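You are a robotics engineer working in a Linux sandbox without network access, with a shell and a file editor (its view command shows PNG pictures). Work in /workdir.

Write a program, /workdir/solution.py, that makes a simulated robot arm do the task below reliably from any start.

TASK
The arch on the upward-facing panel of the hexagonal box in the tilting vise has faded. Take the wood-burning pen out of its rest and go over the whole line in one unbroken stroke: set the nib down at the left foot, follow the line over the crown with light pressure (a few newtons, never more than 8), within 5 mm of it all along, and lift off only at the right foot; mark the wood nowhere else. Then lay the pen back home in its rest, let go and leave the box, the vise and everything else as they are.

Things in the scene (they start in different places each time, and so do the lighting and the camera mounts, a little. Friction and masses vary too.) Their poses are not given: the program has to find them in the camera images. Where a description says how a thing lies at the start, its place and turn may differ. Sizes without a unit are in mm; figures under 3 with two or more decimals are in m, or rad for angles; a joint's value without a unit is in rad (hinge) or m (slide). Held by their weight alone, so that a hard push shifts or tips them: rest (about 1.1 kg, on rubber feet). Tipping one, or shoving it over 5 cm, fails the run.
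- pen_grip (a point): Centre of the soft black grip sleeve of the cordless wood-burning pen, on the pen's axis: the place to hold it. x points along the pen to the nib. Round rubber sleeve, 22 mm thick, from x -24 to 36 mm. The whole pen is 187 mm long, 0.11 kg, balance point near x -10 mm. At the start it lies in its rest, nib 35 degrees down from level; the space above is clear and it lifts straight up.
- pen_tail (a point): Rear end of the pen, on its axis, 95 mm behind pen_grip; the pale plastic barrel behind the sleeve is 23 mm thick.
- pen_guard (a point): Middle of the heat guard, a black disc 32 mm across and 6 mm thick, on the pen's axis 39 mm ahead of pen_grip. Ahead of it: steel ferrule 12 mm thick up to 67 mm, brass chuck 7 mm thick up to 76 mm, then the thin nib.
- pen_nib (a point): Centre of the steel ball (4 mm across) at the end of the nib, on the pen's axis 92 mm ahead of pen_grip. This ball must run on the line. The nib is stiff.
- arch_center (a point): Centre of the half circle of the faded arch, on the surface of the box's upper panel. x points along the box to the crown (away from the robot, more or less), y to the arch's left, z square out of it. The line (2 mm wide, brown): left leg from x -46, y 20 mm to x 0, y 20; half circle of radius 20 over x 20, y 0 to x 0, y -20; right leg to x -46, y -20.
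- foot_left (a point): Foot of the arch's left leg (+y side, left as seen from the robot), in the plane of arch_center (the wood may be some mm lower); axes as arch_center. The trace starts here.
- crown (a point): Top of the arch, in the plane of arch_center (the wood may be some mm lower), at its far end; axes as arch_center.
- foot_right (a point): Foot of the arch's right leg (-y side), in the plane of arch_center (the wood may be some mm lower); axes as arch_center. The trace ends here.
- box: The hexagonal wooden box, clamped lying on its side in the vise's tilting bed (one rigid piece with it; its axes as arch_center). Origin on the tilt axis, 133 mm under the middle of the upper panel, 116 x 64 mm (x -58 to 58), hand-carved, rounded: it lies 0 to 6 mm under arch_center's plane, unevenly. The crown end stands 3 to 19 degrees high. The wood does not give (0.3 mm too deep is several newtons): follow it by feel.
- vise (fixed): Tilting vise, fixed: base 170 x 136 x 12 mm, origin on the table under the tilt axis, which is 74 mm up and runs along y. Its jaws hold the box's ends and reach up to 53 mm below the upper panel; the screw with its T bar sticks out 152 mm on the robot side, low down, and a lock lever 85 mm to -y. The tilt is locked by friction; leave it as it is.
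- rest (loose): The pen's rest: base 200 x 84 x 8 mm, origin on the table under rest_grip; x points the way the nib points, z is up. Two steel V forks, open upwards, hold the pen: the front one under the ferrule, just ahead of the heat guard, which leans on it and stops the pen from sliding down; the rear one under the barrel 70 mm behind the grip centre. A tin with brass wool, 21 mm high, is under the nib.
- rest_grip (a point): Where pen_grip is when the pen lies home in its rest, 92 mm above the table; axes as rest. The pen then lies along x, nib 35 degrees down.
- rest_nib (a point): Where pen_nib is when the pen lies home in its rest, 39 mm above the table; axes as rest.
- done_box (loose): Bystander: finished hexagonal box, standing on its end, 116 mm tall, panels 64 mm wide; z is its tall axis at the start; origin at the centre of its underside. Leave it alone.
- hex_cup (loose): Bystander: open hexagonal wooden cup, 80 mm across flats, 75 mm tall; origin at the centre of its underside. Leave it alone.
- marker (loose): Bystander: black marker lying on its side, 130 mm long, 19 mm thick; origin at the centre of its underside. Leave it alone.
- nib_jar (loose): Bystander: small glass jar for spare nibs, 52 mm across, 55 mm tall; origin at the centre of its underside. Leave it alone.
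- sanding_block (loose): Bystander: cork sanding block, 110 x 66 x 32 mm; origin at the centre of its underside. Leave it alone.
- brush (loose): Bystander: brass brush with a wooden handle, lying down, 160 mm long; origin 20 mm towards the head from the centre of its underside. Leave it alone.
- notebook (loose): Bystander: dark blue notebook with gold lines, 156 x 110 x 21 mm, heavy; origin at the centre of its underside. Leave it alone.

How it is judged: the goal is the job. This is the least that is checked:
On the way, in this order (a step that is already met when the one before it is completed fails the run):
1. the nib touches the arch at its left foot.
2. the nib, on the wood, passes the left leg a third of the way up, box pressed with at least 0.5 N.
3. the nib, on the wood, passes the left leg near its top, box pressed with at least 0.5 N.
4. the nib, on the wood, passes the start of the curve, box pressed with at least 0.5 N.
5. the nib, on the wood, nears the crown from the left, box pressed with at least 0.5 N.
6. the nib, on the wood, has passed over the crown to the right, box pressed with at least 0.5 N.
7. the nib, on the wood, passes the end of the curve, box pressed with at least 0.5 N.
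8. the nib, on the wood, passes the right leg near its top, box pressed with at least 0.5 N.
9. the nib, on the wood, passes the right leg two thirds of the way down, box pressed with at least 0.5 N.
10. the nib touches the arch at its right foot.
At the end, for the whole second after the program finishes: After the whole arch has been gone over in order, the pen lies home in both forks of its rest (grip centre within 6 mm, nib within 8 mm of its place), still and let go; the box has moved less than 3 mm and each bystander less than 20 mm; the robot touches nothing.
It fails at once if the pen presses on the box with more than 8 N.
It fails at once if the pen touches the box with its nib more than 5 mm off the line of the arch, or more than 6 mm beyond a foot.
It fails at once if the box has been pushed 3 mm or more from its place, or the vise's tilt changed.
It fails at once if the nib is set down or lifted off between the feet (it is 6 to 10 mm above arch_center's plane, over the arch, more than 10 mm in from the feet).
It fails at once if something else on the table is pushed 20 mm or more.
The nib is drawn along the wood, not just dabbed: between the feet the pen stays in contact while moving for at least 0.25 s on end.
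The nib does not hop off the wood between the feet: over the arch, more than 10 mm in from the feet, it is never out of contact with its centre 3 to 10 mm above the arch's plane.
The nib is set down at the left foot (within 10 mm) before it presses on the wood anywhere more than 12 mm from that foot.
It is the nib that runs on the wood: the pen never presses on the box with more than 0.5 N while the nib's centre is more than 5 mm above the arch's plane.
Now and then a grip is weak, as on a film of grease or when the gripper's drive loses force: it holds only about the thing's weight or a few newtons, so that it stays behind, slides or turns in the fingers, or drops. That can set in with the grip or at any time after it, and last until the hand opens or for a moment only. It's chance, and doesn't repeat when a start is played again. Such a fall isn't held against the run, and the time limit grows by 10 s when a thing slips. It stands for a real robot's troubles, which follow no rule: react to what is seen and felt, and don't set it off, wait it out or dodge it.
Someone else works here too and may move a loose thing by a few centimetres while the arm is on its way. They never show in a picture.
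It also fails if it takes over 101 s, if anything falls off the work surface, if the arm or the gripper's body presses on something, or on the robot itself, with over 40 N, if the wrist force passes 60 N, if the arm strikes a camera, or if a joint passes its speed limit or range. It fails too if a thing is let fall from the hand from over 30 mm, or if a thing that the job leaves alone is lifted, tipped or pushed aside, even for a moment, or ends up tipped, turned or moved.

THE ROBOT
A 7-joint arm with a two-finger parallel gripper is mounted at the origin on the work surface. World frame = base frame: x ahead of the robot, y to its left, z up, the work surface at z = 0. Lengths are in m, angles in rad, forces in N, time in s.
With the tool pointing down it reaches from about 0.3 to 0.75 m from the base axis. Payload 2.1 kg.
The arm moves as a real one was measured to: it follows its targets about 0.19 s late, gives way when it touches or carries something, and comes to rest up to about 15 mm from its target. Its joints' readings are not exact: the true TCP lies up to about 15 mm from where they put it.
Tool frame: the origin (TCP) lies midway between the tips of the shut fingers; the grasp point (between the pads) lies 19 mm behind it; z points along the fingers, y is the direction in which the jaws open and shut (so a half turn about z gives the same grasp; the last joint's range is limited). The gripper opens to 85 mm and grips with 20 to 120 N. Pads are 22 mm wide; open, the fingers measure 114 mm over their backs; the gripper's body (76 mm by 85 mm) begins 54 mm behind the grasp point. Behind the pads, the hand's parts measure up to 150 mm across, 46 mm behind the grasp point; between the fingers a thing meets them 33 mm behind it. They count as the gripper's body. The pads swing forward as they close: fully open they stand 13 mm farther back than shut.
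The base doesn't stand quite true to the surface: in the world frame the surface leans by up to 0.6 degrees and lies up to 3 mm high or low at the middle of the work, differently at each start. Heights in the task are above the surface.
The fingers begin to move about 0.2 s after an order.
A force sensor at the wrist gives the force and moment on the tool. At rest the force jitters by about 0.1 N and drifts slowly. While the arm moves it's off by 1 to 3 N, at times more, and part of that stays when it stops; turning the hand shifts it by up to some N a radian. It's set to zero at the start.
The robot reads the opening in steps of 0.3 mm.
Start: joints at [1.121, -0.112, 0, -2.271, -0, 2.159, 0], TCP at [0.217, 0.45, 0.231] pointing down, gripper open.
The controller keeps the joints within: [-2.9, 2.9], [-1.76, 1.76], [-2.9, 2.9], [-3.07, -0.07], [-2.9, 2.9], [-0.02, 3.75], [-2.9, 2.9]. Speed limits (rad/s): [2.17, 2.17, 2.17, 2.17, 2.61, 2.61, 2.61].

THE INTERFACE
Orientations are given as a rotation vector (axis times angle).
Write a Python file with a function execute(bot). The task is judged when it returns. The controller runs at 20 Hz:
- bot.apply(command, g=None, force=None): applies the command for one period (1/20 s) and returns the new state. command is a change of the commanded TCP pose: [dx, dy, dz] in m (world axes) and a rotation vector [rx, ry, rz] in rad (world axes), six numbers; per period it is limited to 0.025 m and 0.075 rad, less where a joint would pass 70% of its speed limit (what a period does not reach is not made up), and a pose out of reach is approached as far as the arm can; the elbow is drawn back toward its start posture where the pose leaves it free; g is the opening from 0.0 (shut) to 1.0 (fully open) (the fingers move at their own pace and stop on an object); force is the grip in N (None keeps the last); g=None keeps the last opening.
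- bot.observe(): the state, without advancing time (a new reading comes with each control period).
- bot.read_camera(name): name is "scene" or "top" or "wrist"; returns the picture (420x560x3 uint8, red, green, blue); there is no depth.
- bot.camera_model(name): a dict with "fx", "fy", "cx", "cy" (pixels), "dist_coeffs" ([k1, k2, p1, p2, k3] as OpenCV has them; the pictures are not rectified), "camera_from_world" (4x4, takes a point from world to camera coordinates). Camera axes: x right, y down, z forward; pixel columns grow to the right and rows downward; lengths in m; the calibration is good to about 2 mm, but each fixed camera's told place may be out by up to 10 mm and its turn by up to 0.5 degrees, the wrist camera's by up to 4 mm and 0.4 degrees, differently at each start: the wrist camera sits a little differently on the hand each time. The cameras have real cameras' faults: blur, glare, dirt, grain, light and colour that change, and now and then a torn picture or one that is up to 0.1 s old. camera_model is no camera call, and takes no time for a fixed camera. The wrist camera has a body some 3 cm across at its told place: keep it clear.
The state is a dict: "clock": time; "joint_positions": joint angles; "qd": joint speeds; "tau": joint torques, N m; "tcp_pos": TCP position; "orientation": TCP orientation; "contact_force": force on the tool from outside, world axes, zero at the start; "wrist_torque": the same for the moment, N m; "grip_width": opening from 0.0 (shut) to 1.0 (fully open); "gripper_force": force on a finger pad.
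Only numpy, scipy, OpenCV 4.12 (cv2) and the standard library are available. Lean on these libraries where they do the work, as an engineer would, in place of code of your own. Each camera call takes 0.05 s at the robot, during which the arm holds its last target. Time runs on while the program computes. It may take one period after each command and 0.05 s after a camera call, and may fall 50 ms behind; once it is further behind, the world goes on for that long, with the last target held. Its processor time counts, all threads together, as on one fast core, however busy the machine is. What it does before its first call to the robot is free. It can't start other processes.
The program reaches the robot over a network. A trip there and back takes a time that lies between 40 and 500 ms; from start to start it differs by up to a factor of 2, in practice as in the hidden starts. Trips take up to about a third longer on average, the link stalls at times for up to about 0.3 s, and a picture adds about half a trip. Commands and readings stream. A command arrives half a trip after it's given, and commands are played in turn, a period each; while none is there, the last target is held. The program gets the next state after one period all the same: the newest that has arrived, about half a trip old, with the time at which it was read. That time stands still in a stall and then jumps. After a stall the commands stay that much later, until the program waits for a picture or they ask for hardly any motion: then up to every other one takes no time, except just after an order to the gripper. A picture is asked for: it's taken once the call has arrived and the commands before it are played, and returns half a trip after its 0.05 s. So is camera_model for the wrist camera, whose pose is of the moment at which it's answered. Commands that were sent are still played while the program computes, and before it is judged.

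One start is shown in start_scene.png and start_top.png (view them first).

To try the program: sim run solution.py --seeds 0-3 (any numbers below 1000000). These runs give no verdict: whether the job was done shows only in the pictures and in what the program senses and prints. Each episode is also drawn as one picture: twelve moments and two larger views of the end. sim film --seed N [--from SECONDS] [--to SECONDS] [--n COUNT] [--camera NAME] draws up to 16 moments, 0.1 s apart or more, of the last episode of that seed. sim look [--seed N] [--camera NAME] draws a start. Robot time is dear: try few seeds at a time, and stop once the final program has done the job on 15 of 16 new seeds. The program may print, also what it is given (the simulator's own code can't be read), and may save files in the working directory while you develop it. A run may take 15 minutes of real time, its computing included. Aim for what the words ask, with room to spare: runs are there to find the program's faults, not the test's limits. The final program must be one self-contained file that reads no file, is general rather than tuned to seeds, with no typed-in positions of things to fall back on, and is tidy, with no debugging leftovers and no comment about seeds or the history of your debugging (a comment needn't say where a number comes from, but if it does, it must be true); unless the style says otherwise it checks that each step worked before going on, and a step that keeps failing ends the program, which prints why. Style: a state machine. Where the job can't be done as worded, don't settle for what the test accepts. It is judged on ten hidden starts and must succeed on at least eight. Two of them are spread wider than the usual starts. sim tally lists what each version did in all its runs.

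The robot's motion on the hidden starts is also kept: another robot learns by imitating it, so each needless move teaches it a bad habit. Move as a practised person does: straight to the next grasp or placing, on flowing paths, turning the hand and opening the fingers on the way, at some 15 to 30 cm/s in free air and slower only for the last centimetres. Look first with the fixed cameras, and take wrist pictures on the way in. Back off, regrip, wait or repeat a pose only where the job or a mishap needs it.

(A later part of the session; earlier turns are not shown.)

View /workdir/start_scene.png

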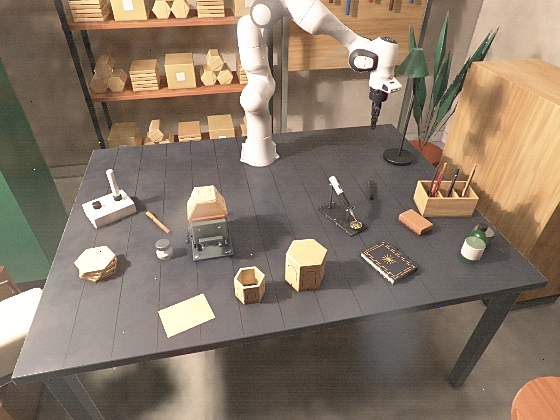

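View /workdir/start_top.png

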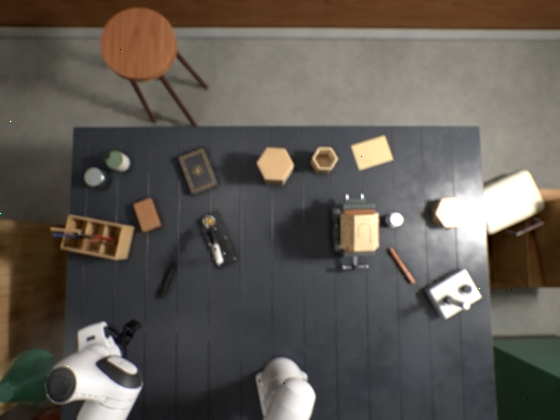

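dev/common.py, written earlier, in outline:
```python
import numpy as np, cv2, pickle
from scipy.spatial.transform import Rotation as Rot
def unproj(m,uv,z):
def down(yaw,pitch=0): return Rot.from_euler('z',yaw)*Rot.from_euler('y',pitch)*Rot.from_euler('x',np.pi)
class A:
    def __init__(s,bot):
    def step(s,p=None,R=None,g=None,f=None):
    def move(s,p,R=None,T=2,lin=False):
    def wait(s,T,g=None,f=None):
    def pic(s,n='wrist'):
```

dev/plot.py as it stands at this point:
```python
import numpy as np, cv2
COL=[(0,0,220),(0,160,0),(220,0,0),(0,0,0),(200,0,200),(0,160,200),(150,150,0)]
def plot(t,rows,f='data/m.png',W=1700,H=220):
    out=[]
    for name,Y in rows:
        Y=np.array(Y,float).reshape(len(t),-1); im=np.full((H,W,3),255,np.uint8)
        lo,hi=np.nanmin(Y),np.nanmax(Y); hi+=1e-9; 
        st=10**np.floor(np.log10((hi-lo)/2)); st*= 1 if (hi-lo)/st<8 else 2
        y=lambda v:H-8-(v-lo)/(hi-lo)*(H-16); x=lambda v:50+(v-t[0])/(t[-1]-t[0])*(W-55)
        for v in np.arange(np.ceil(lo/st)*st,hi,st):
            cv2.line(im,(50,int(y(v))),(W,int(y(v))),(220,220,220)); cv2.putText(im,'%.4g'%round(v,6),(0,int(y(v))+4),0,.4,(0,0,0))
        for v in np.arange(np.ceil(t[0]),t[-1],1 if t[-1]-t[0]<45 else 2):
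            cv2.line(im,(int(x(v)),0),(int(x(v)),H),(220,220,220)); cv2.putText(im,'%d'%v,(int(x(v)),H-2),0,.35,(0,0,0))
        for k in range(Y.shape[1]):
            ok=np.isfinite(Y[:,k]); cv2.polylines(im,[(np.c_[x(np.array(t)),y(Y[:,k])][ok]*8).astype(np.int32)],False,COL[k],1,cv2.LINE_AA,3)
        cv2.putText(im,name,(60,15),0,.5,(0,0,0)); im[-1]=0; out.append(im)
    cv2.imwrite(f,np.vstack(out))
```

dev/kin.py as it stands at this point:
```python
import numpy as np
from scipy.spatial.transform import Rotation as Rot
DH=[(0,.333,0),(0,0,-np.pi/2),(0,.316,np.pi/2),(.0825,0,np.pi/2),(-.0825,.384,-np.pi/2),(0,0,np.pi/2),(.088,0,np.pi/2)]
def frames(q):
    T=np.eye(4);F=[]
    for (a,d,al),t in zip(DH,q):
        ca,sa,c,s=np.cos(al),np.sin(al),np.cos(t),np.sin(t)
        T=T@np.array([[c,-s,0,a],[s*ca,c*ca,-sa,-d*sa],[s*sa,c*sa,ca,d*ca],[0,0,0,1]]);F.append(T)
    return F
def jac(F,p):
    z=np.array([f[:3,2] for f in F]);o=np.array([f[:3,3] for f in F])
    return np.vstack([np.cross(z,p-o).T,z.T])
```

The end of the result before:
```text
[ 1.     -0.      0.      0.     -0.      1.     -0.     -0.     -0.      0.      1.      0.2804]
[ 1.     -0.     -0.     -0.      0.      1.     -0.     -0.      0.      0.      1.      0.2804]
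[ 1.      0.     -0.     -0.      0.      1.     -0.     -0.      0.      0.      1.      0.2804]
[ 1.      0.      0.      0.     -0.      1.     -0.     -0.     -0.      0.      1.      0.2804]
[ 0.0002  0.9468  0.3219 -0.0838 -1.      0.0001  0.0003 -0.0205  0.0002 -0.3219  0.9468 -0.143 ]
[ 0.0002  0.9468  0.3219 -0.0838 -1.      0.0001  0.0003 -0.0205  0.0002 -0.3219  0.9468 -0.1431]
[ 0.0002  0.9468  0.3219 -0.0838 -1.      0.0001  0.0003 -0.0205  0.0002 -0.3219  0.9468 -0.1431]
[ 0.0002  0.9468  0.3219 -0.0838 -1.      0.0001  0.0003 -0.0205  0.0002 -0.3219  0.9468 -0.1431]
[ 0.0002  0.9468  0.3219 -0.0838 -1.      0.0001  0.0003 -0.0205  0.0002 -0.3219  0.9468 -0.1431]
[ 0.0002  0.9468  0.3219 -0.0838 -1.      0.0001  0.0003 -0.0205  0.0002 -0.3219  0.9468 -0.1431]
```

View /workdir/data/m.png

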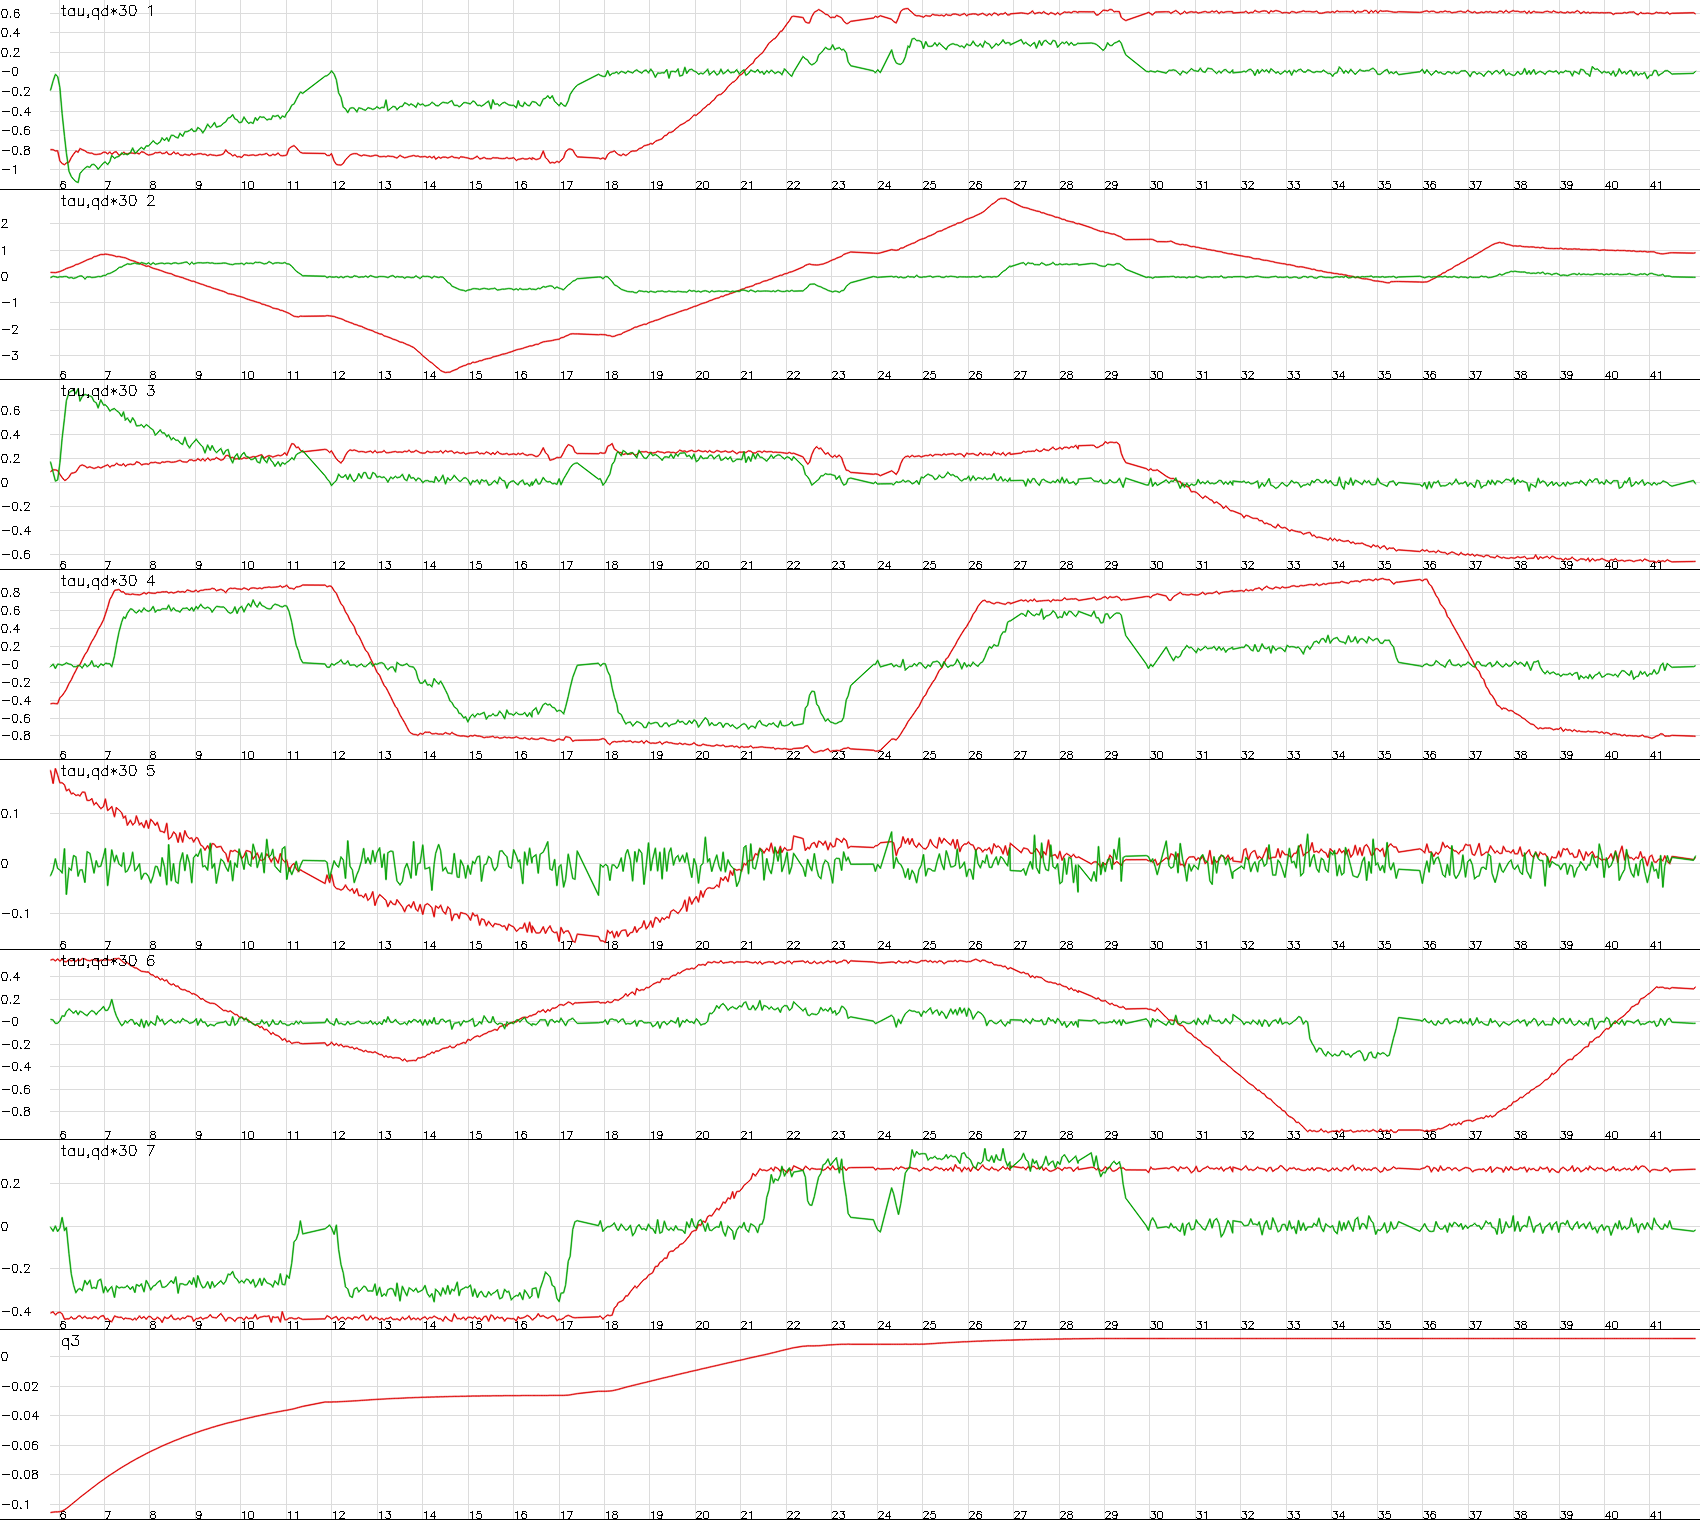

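```bash
cd /workdir; cat > dev/ident.py <<'E'
import sys;sys.path.insert(0,'dev')
from common import *;from plot import *;from kin import *
np.set_printoptions(precision=3,suppress=True,linewidth=170)
L,P=pickle.load(open('data/p1.pkl','rb'))
g=lambda k:np.array([l[k] for l in L])
t=g('clock');q=g('joint_positions');qd=g('qd');tau=g('tau');cp=g('cp');cr=Rot.from_rotvec(g('cr')).as_matrix()
q0=np.array([1.121,-0.112,0,-2.271,0,2.159,0])
def tcp(q):
    F=frames(q);return F,F[-1][:3,3]+F[-1][:3,2]*.2804,F[-1][:3,:3]
_,p0,R0=tcp(q0); print(p0,cp[0])
def targets(k,w,off):
    qt=q0.copy() if off else q[0].copy();out=[]
    dp=(p0-L[0]['tcp_pos'])*off; dR=(Rot.from_rotvec(L[0]['orientation']).as_matrix().T@R0) if off else np.eye(3)
    for p,R in zip(cp,cr):
        for it in range(3):
            F,pp,RR=tcp(qt);J=jac(F,pp);Ji=np.linalg.pinv(J)
            qt=qt+Ji@np.r_[p+dp-pp,Rot.from_matrix(R@dR@RR.T).as_rotvec()]
            if it==0: qt=qt+(np.eye(7)-Ji@J)@(k*w*(q0-qt))
        out.append(qt)
    return np.array(out)
for name,w in (('q3',np.eye(7)[2]),('q35',np.eye(7)[2]+np.eye(7)[4]),('all',np.ones(7)),('no17',np.array([0,1,1,1,1,1,0.]))):
  for k in (.02,.03,.05,.1):
    qt=targets(k,w,0); print(name,k,np.median(abs(qt-q),0)*1e3)
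plot(t,[('q%d'%j,q[:,j]) for j in range(7)])
E
python3 dev/ident.py
```

```text
[0.217 0.45  0.231] [0.218 0.45  0.233]
q3 0.02 [16.306 21.945 14.319 22.22  10.416 22.924 21.323]
q3 0.03 [10.696 21.849  6.792 22.216  8.771 22.909 19.236]
q3 0.05 [19.776 21.643 17.291 22.214  7.578 22.864 18.078]
q3 0.1 [24.178 21.428 18.452 22.214  7.044 22.854 17.91 ]
q35 0.02 [16.201 21.949 12.305 22.22  10.42  22.923 21.159]
q35 0.03 [10.893 21.725  6.111 22.216  8.697 22.906 19.183]
q35 0.05 [19.907 21.395 17.306 22.214  7.543 22.893 18.103]
q35 0.1 [24.335 21.358 18.702 22.214  7.032 22.853 17.903]
all 0.02 [350.751  23.937 351.972  22.208  34.696  20.42   31.937]
all 0.03 [351.403  23.952 352.457  22.213  34.831  20.49   32.174]
all 0.05 [351.688  23.923 352.803  22.215  34.985  20.607  32.033]
all 0.1 [351.716  23.924 353.272  22.217  35.153  20.701  32.096]
no17 0.02 [15.963 21.953 11.129 22.219 10.307 22.922 20.981]
no17 0.03 [11.664 21.691  7.    22.215  8.565 22.905 19.133]
no17 0.05 [20.156 21.377 17.56  22.214  7.513 22.884 18.101]
no17 0.1 [24.471 21.361 19.758 22.214  7.018 22.852 17.897]
```

```bash
cd /workdir; sed -i '/^for name,w/,$d' dev/ident.py; cat >> dev/ident.py <<'E'
FR=[frames(x) for x in q]
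def grav(F):
    cols=[]
    for i in range(1,7):
        for c in (None,0,1,2):
            p=F[i][:3,3]+(0 if c is None else .1*F[i][:3,c]); J=jac(F,p)[2].copy(); J[i+1:]=0; cols.append(J*9.81)
    return np.array(cols).T
G=np.array([grav(F) for F in FR])
from scipy.ndimage import uniform_filter1d as uf, maximum_filter1d as mf
acc=mf(abs(np.gradient(uf(qd,3,axis=0),axis=0)).max(1),5)
dt=np.r_[.05,np.diff(t)]; ok=(mf(abs(dt-.05),13)<.03)&(acc<.004)
def fit(k,w,Lj,delay,off,show=False):
    qt=QT[(k,off)]
    e=np.array([np.interp(t-delay,t,qt[:,j]) for j in range(7)]).T-q
    A=[];b=[]
    for i in np.where(ok)[0]:
        F=FR[i];J=jac(F,F[-1][:3,3]+F[-1][:3,2]*Lj)
        A.append(np.c_[np.diag(e[i]),J[:3].T@J[:3]@e[i],J[3:].T@J[3:]@e[i],G[i],np.eye(7)]);b.append(tau[i])
    A=np.array(A);b=np.array(b);W=np.array([.3,1,.3,1,1,1,1])
    x=np.linalg.lstsq((A*W[:,None]).reshape(-1,A.shape[2]),(b*W).ravel(),rcond=1e-8)[0]
    r=A@x-b; print(k,Lj,delay,off,r.std(0),x[:9])
    if show:
        tc=A[:,:,:9]@x[:9]; v=uf(qd,5,axis=0)[ok]
        for j in range(7): print(j,np.median(tc[v[:,j]>.003,j]),np.median(tc[v[:,j]<-.003,j]))
        plot(t[ok],[('j%d'%j,np.c_[tc[:,j],r[:,j],np.clip(v[:,j]*30,-1,1)]) for j in range(7)])
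QT={(k,o):targets(k,np.eye(7)[2],o) for k in (.027,.03,.033) for o in (0,1)}
if __name__=='__main__':
  print(ok.sum())
  for k,o in QT: fit(k,0,.107,.25,o)
  for Lj in (0,.107,.2,.28): fit(.03,0,Lj,.25,0)
  for d in (.15,.2,.3,.35): fit(.03,0,.107,d,0)
  fit(.03,0,.107,.25,1,True)
E
python3 dev/ident.py
```

View /workdir/data/m.png

```text
[0.217 0.45  0.231] [0.218 0.45  0.233]
496
0.027 0.107 0.25 0 [0.365 0.1   0.235 0.059 0.015 0.019 0.014] [ 51.431  28.837  27.496  21.204  23.304  22.104   8.618 349.289  15.264]
0.027 0.107 0.25 1 [0.368 0.099 0.239 0.056 0.016 0.019 0.014] [ 49.55   28.966  28.277  21.454  24.239  22.094   9.296 348.439  14.408]
0.03 0.107 0.25 0 [0.226 0.086 0.156 0.06  0.011 0.02  0.015] [ 61.218  28.219  38.578  21.616  21.08   21.933   4.995 341.61   21.225]
0.03 0.107 0.25 1 [0.235 0.083 0.156 0.056 0.012 0.02  0.016] [ 60.705  28.285  39.356  21.856  20.667  21.899   5.257 341.217  20.912]
0.033 0.107 0.25 0 [0.137 0.077 0.114 0.06  0.011 0.019 0.017] [ 52.741  27.725  43.402  21.743  24.722  21.966   4.729 337.919  21.742]
0.033 0.107 0.25 1 [0.145 0.074 0.112 0.057 0.011 0.02  0.018] [ 52.787  27.767  44.041  21.984  23.402  21.922   4.826 337.595  21.672]
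0.03 0 0.25 0 [0.202 0.11  0.246 0.085 0.032 0.149 0.027] [ 60.904  15.359  38.351  28.917   4.941  16.948   2.876 335.522  24.215]
0.03 0.107 0.25 0 [0.226 0.086 0.156 0.06  0.011 0.02  0.015] [ 61.218  28.219  38.578  21.616  21.08   21.933   4.995 341.61   21.225]
0.03 0.2 0.25 0 [0.256 0.106 0.118 0.099 0.034 0.074 0.013] [ 65.165  41.283  39.579  18.929  40.504  26.89    8.237 276.341  16.316]
0.03 0.28 0.25 0 [0.283 0.133 0.131 0.141 0.05  0.099 0.022] [ 68.493  48.934  40.385  18.688  52.715  29.759  10.445 218.012  12.91 ]
0.03 0.107 0.15 0 [0.221 0.103 0.146 0.075 0.013 0.024 0.022] [ 62.051  27.567  34.522  20.226  21.448  21.251   2.914 307.849  24.396]
0.03 0.107 0.2 0 [0.22  0.094 0.148 0.066 0.012 0.021 0.018] [ 61.998  27.901  36.434  20.887  21.156  21.595   3.845 324.068  22.963]
0.03 0.107 0.3 0 [0.24  0.079 0.17  0.058 0.012 0.021 0.013] [ 59.599  28.509  40.929  22.42   21.186  22.275   6.357 360.573  19.203]
0.03 0.107 0.35 0 [0.261 0.077 0.19  0.062 0.013 0.025 0.014] [ 57.119  28.762  43.43   23.315  21.487  22.62    7.913 380.795  16.934]
0.03 0.107 0.25 1 [0.235 0.083 0.156 0.056 0.012 0.02  0.016] [ 60.705  28.285  39.356  21.856  20.667  21.899   5.257 341.217  20.912]
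0 1.4599490977484302 -0.09153340876179678
1 1.1162027661165785 -1.102164064410251
2 0.22745489573020822 nan
3 0.5700209668542973 -1.0250090123141575
4 nan nan
5 0.6747111557406582 -0.9921197149453472
6 0.39275718533122755 -0.3117672405864973
numpy/_core/fromnumeric.py:3860: RuntimeWarning: Mean of empty slice.
  return _methods._mean(a, axis=axis, dtype=dtype,
numpy/_core/_methods.py:144: RuntimeWarning: invalid value encountered in scalar divide
  ret = ret.dtype.type(ret / rcount)
```

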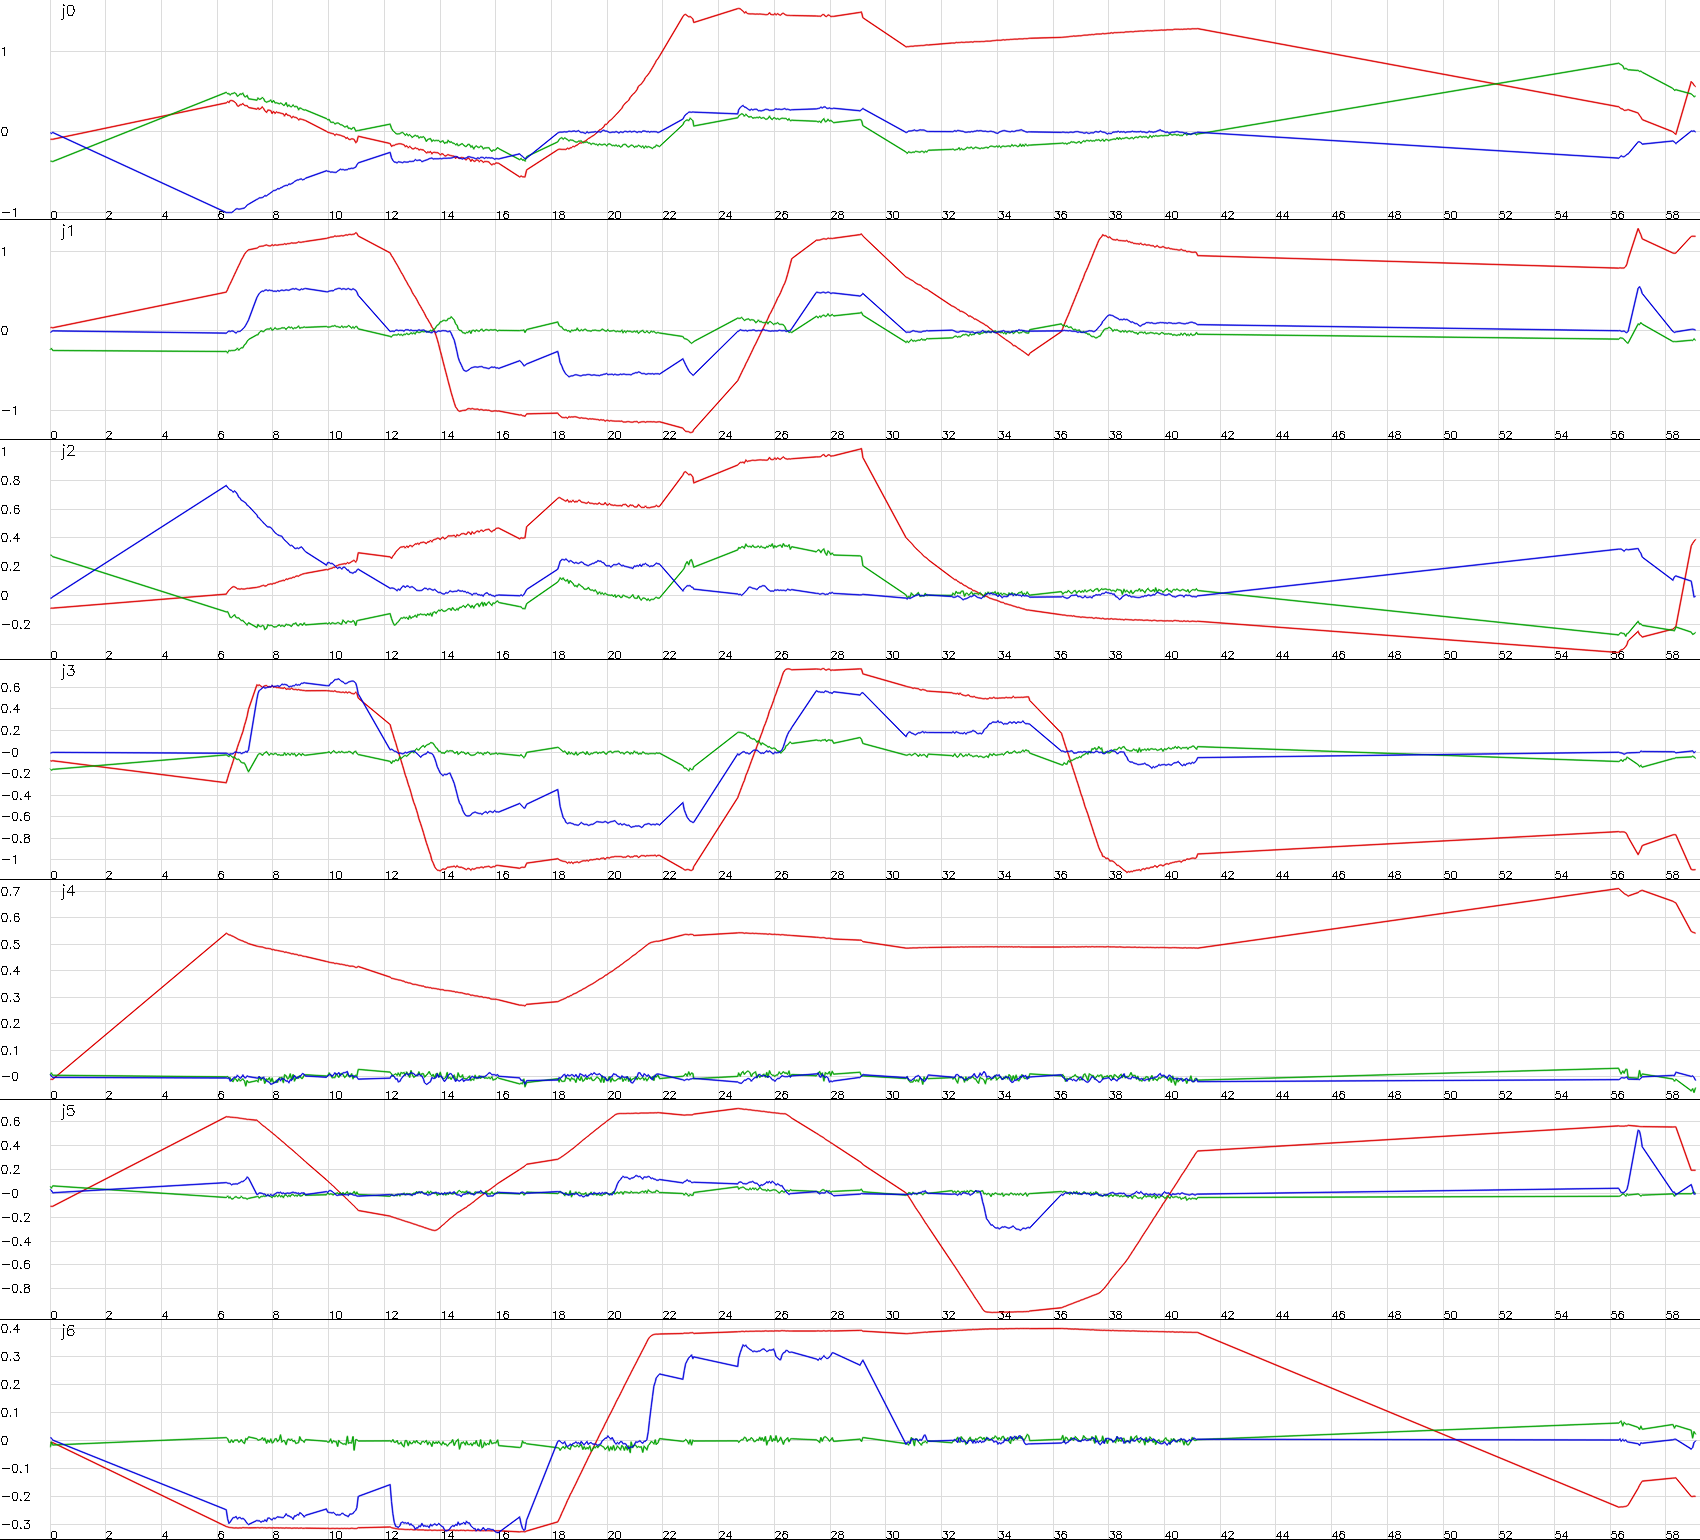

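```bash
cd /workdir; python3 -c "
import sys;sys.path.insert(0,'dev')
from common import *
L,P=pickle.load(open('data/p1.pkl','rb'))
gm=lambda im:(255*(im[:,:,::-1]/255.)**2.2).astype(np.uint8)
z=lambda i,a,b:cv2.resize(gm(P[i]['im'])[:,a:b],None,fx=3,fy=3,interpolation=cv2.INTER_CUBIC)
cv2.imwrite('data/m.png',np.hstack([z(1,80,360),z(8,80,360)]))
f=cv2.imread('pics/film_3_0.png');print(f.shape)
cv2.imwrite('data/m2.png',np.hstack([z(11,140,320),z(13,10,290),cv2.resize(f[700:1120,90:330],None,fx=3,fy=3,interpolation=cv2.INTER_CUBIC)]))
"; sim film --seed 0 --from 50 --to 57.6 --n 4 --camera wrist; sim film --seed 0 --camera xx
cat > /tmp/i.py <<'E'
import sys;sys.path.insert(0,'dev')
from ident import *
for k in (.036,.04,.045):
    QT[(k,1)]=targets(k,np.eye(7)[2],1)
    for d in (.3,.35,.4): fit(k,0,.107,d,1)
fit(.04,0,.107,.35,1,0)
E
python3 /tmp/i.py
```

View /workdir/data/m.png

View /workdir/data/m2.png

```text
(1125, 1200, 3)
picture: /workdir/pics/part_0_0.png
[0.217 0.45  0.231] [0.218 0.45  0.233]
0.036 0.107 0.3 1 [0.114 0.062 0.081 0.055 0.012 0.02  0.014] [ 43.576  27.615  48.236  22.833  28.368  22.355   7.203 354.385  18.363]
0.036 0.107 0.35 1 [0.105 0.057 0.088 0.058 0.013 0.023 0.014] [ 43.898  27.797  50.866  23.786  27.282  22.689   8.388 373.55   16.783]
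0.036 0.107 0.4 1 [0.116 0.059 0.106 0.07  0.014 0.028 0.017] [ 43.937  27.921  53.757  24.827  26.552  23.019   9.755 393.073  14.978]
0.04 0.107 0.3 1 [0.137 0.06  0.064 0.055 0.013 0.02  0.014] [ 34.368  27.239  47.166  22.78   36.353  22.484   9.112 353.873  15.775]
0.04 0.107 0.35 1 [0.117 0.055 0.067 0.058 0.014 0.023 0.015] [ 34.894  27.396  49.349  23.736  34.162  22.824  10.129 372.774  14.501]
0.04 0.107 0.4 1 [0.11  0.058 0.084 0.07  0.016 0.028 0.019] [ 35.329  27.49   51.754  24.78   32.277  23.159  11.275 391.964  13.073]
0.045 0.107 0.3 1 [0.169 0.06  0.095 0.055 0.016 0.02  0.015] [ 27.808  26.98   43.203  22.731  43.188  22.576  10.48  353.999  14.033]
0.045 0.107 0.35 1 [0.148 0.056 0.099 0.059 0.017 0.023 0.017] [ 28.356  27.133  44.863  23.682  39.534  22.928  11.367 372.741  12.992]
0.045 0.107 0.4 1 [0.135 0.059 0.113 0.07  0.019 0.028 0.02 ] [ 28.906  27.221  46.689  24.722  36.156  23.275  12.336 391.725  11.856]
0.04 0.107 0.35 1 [0.117 0.055 0.067 0.058 0.014 0.023 0.015] [ 34.894  27.396  49.349  23.736  34.162  22.824  10.129 372.774  14.501]
refused: cameras: scene, top, wrist
```

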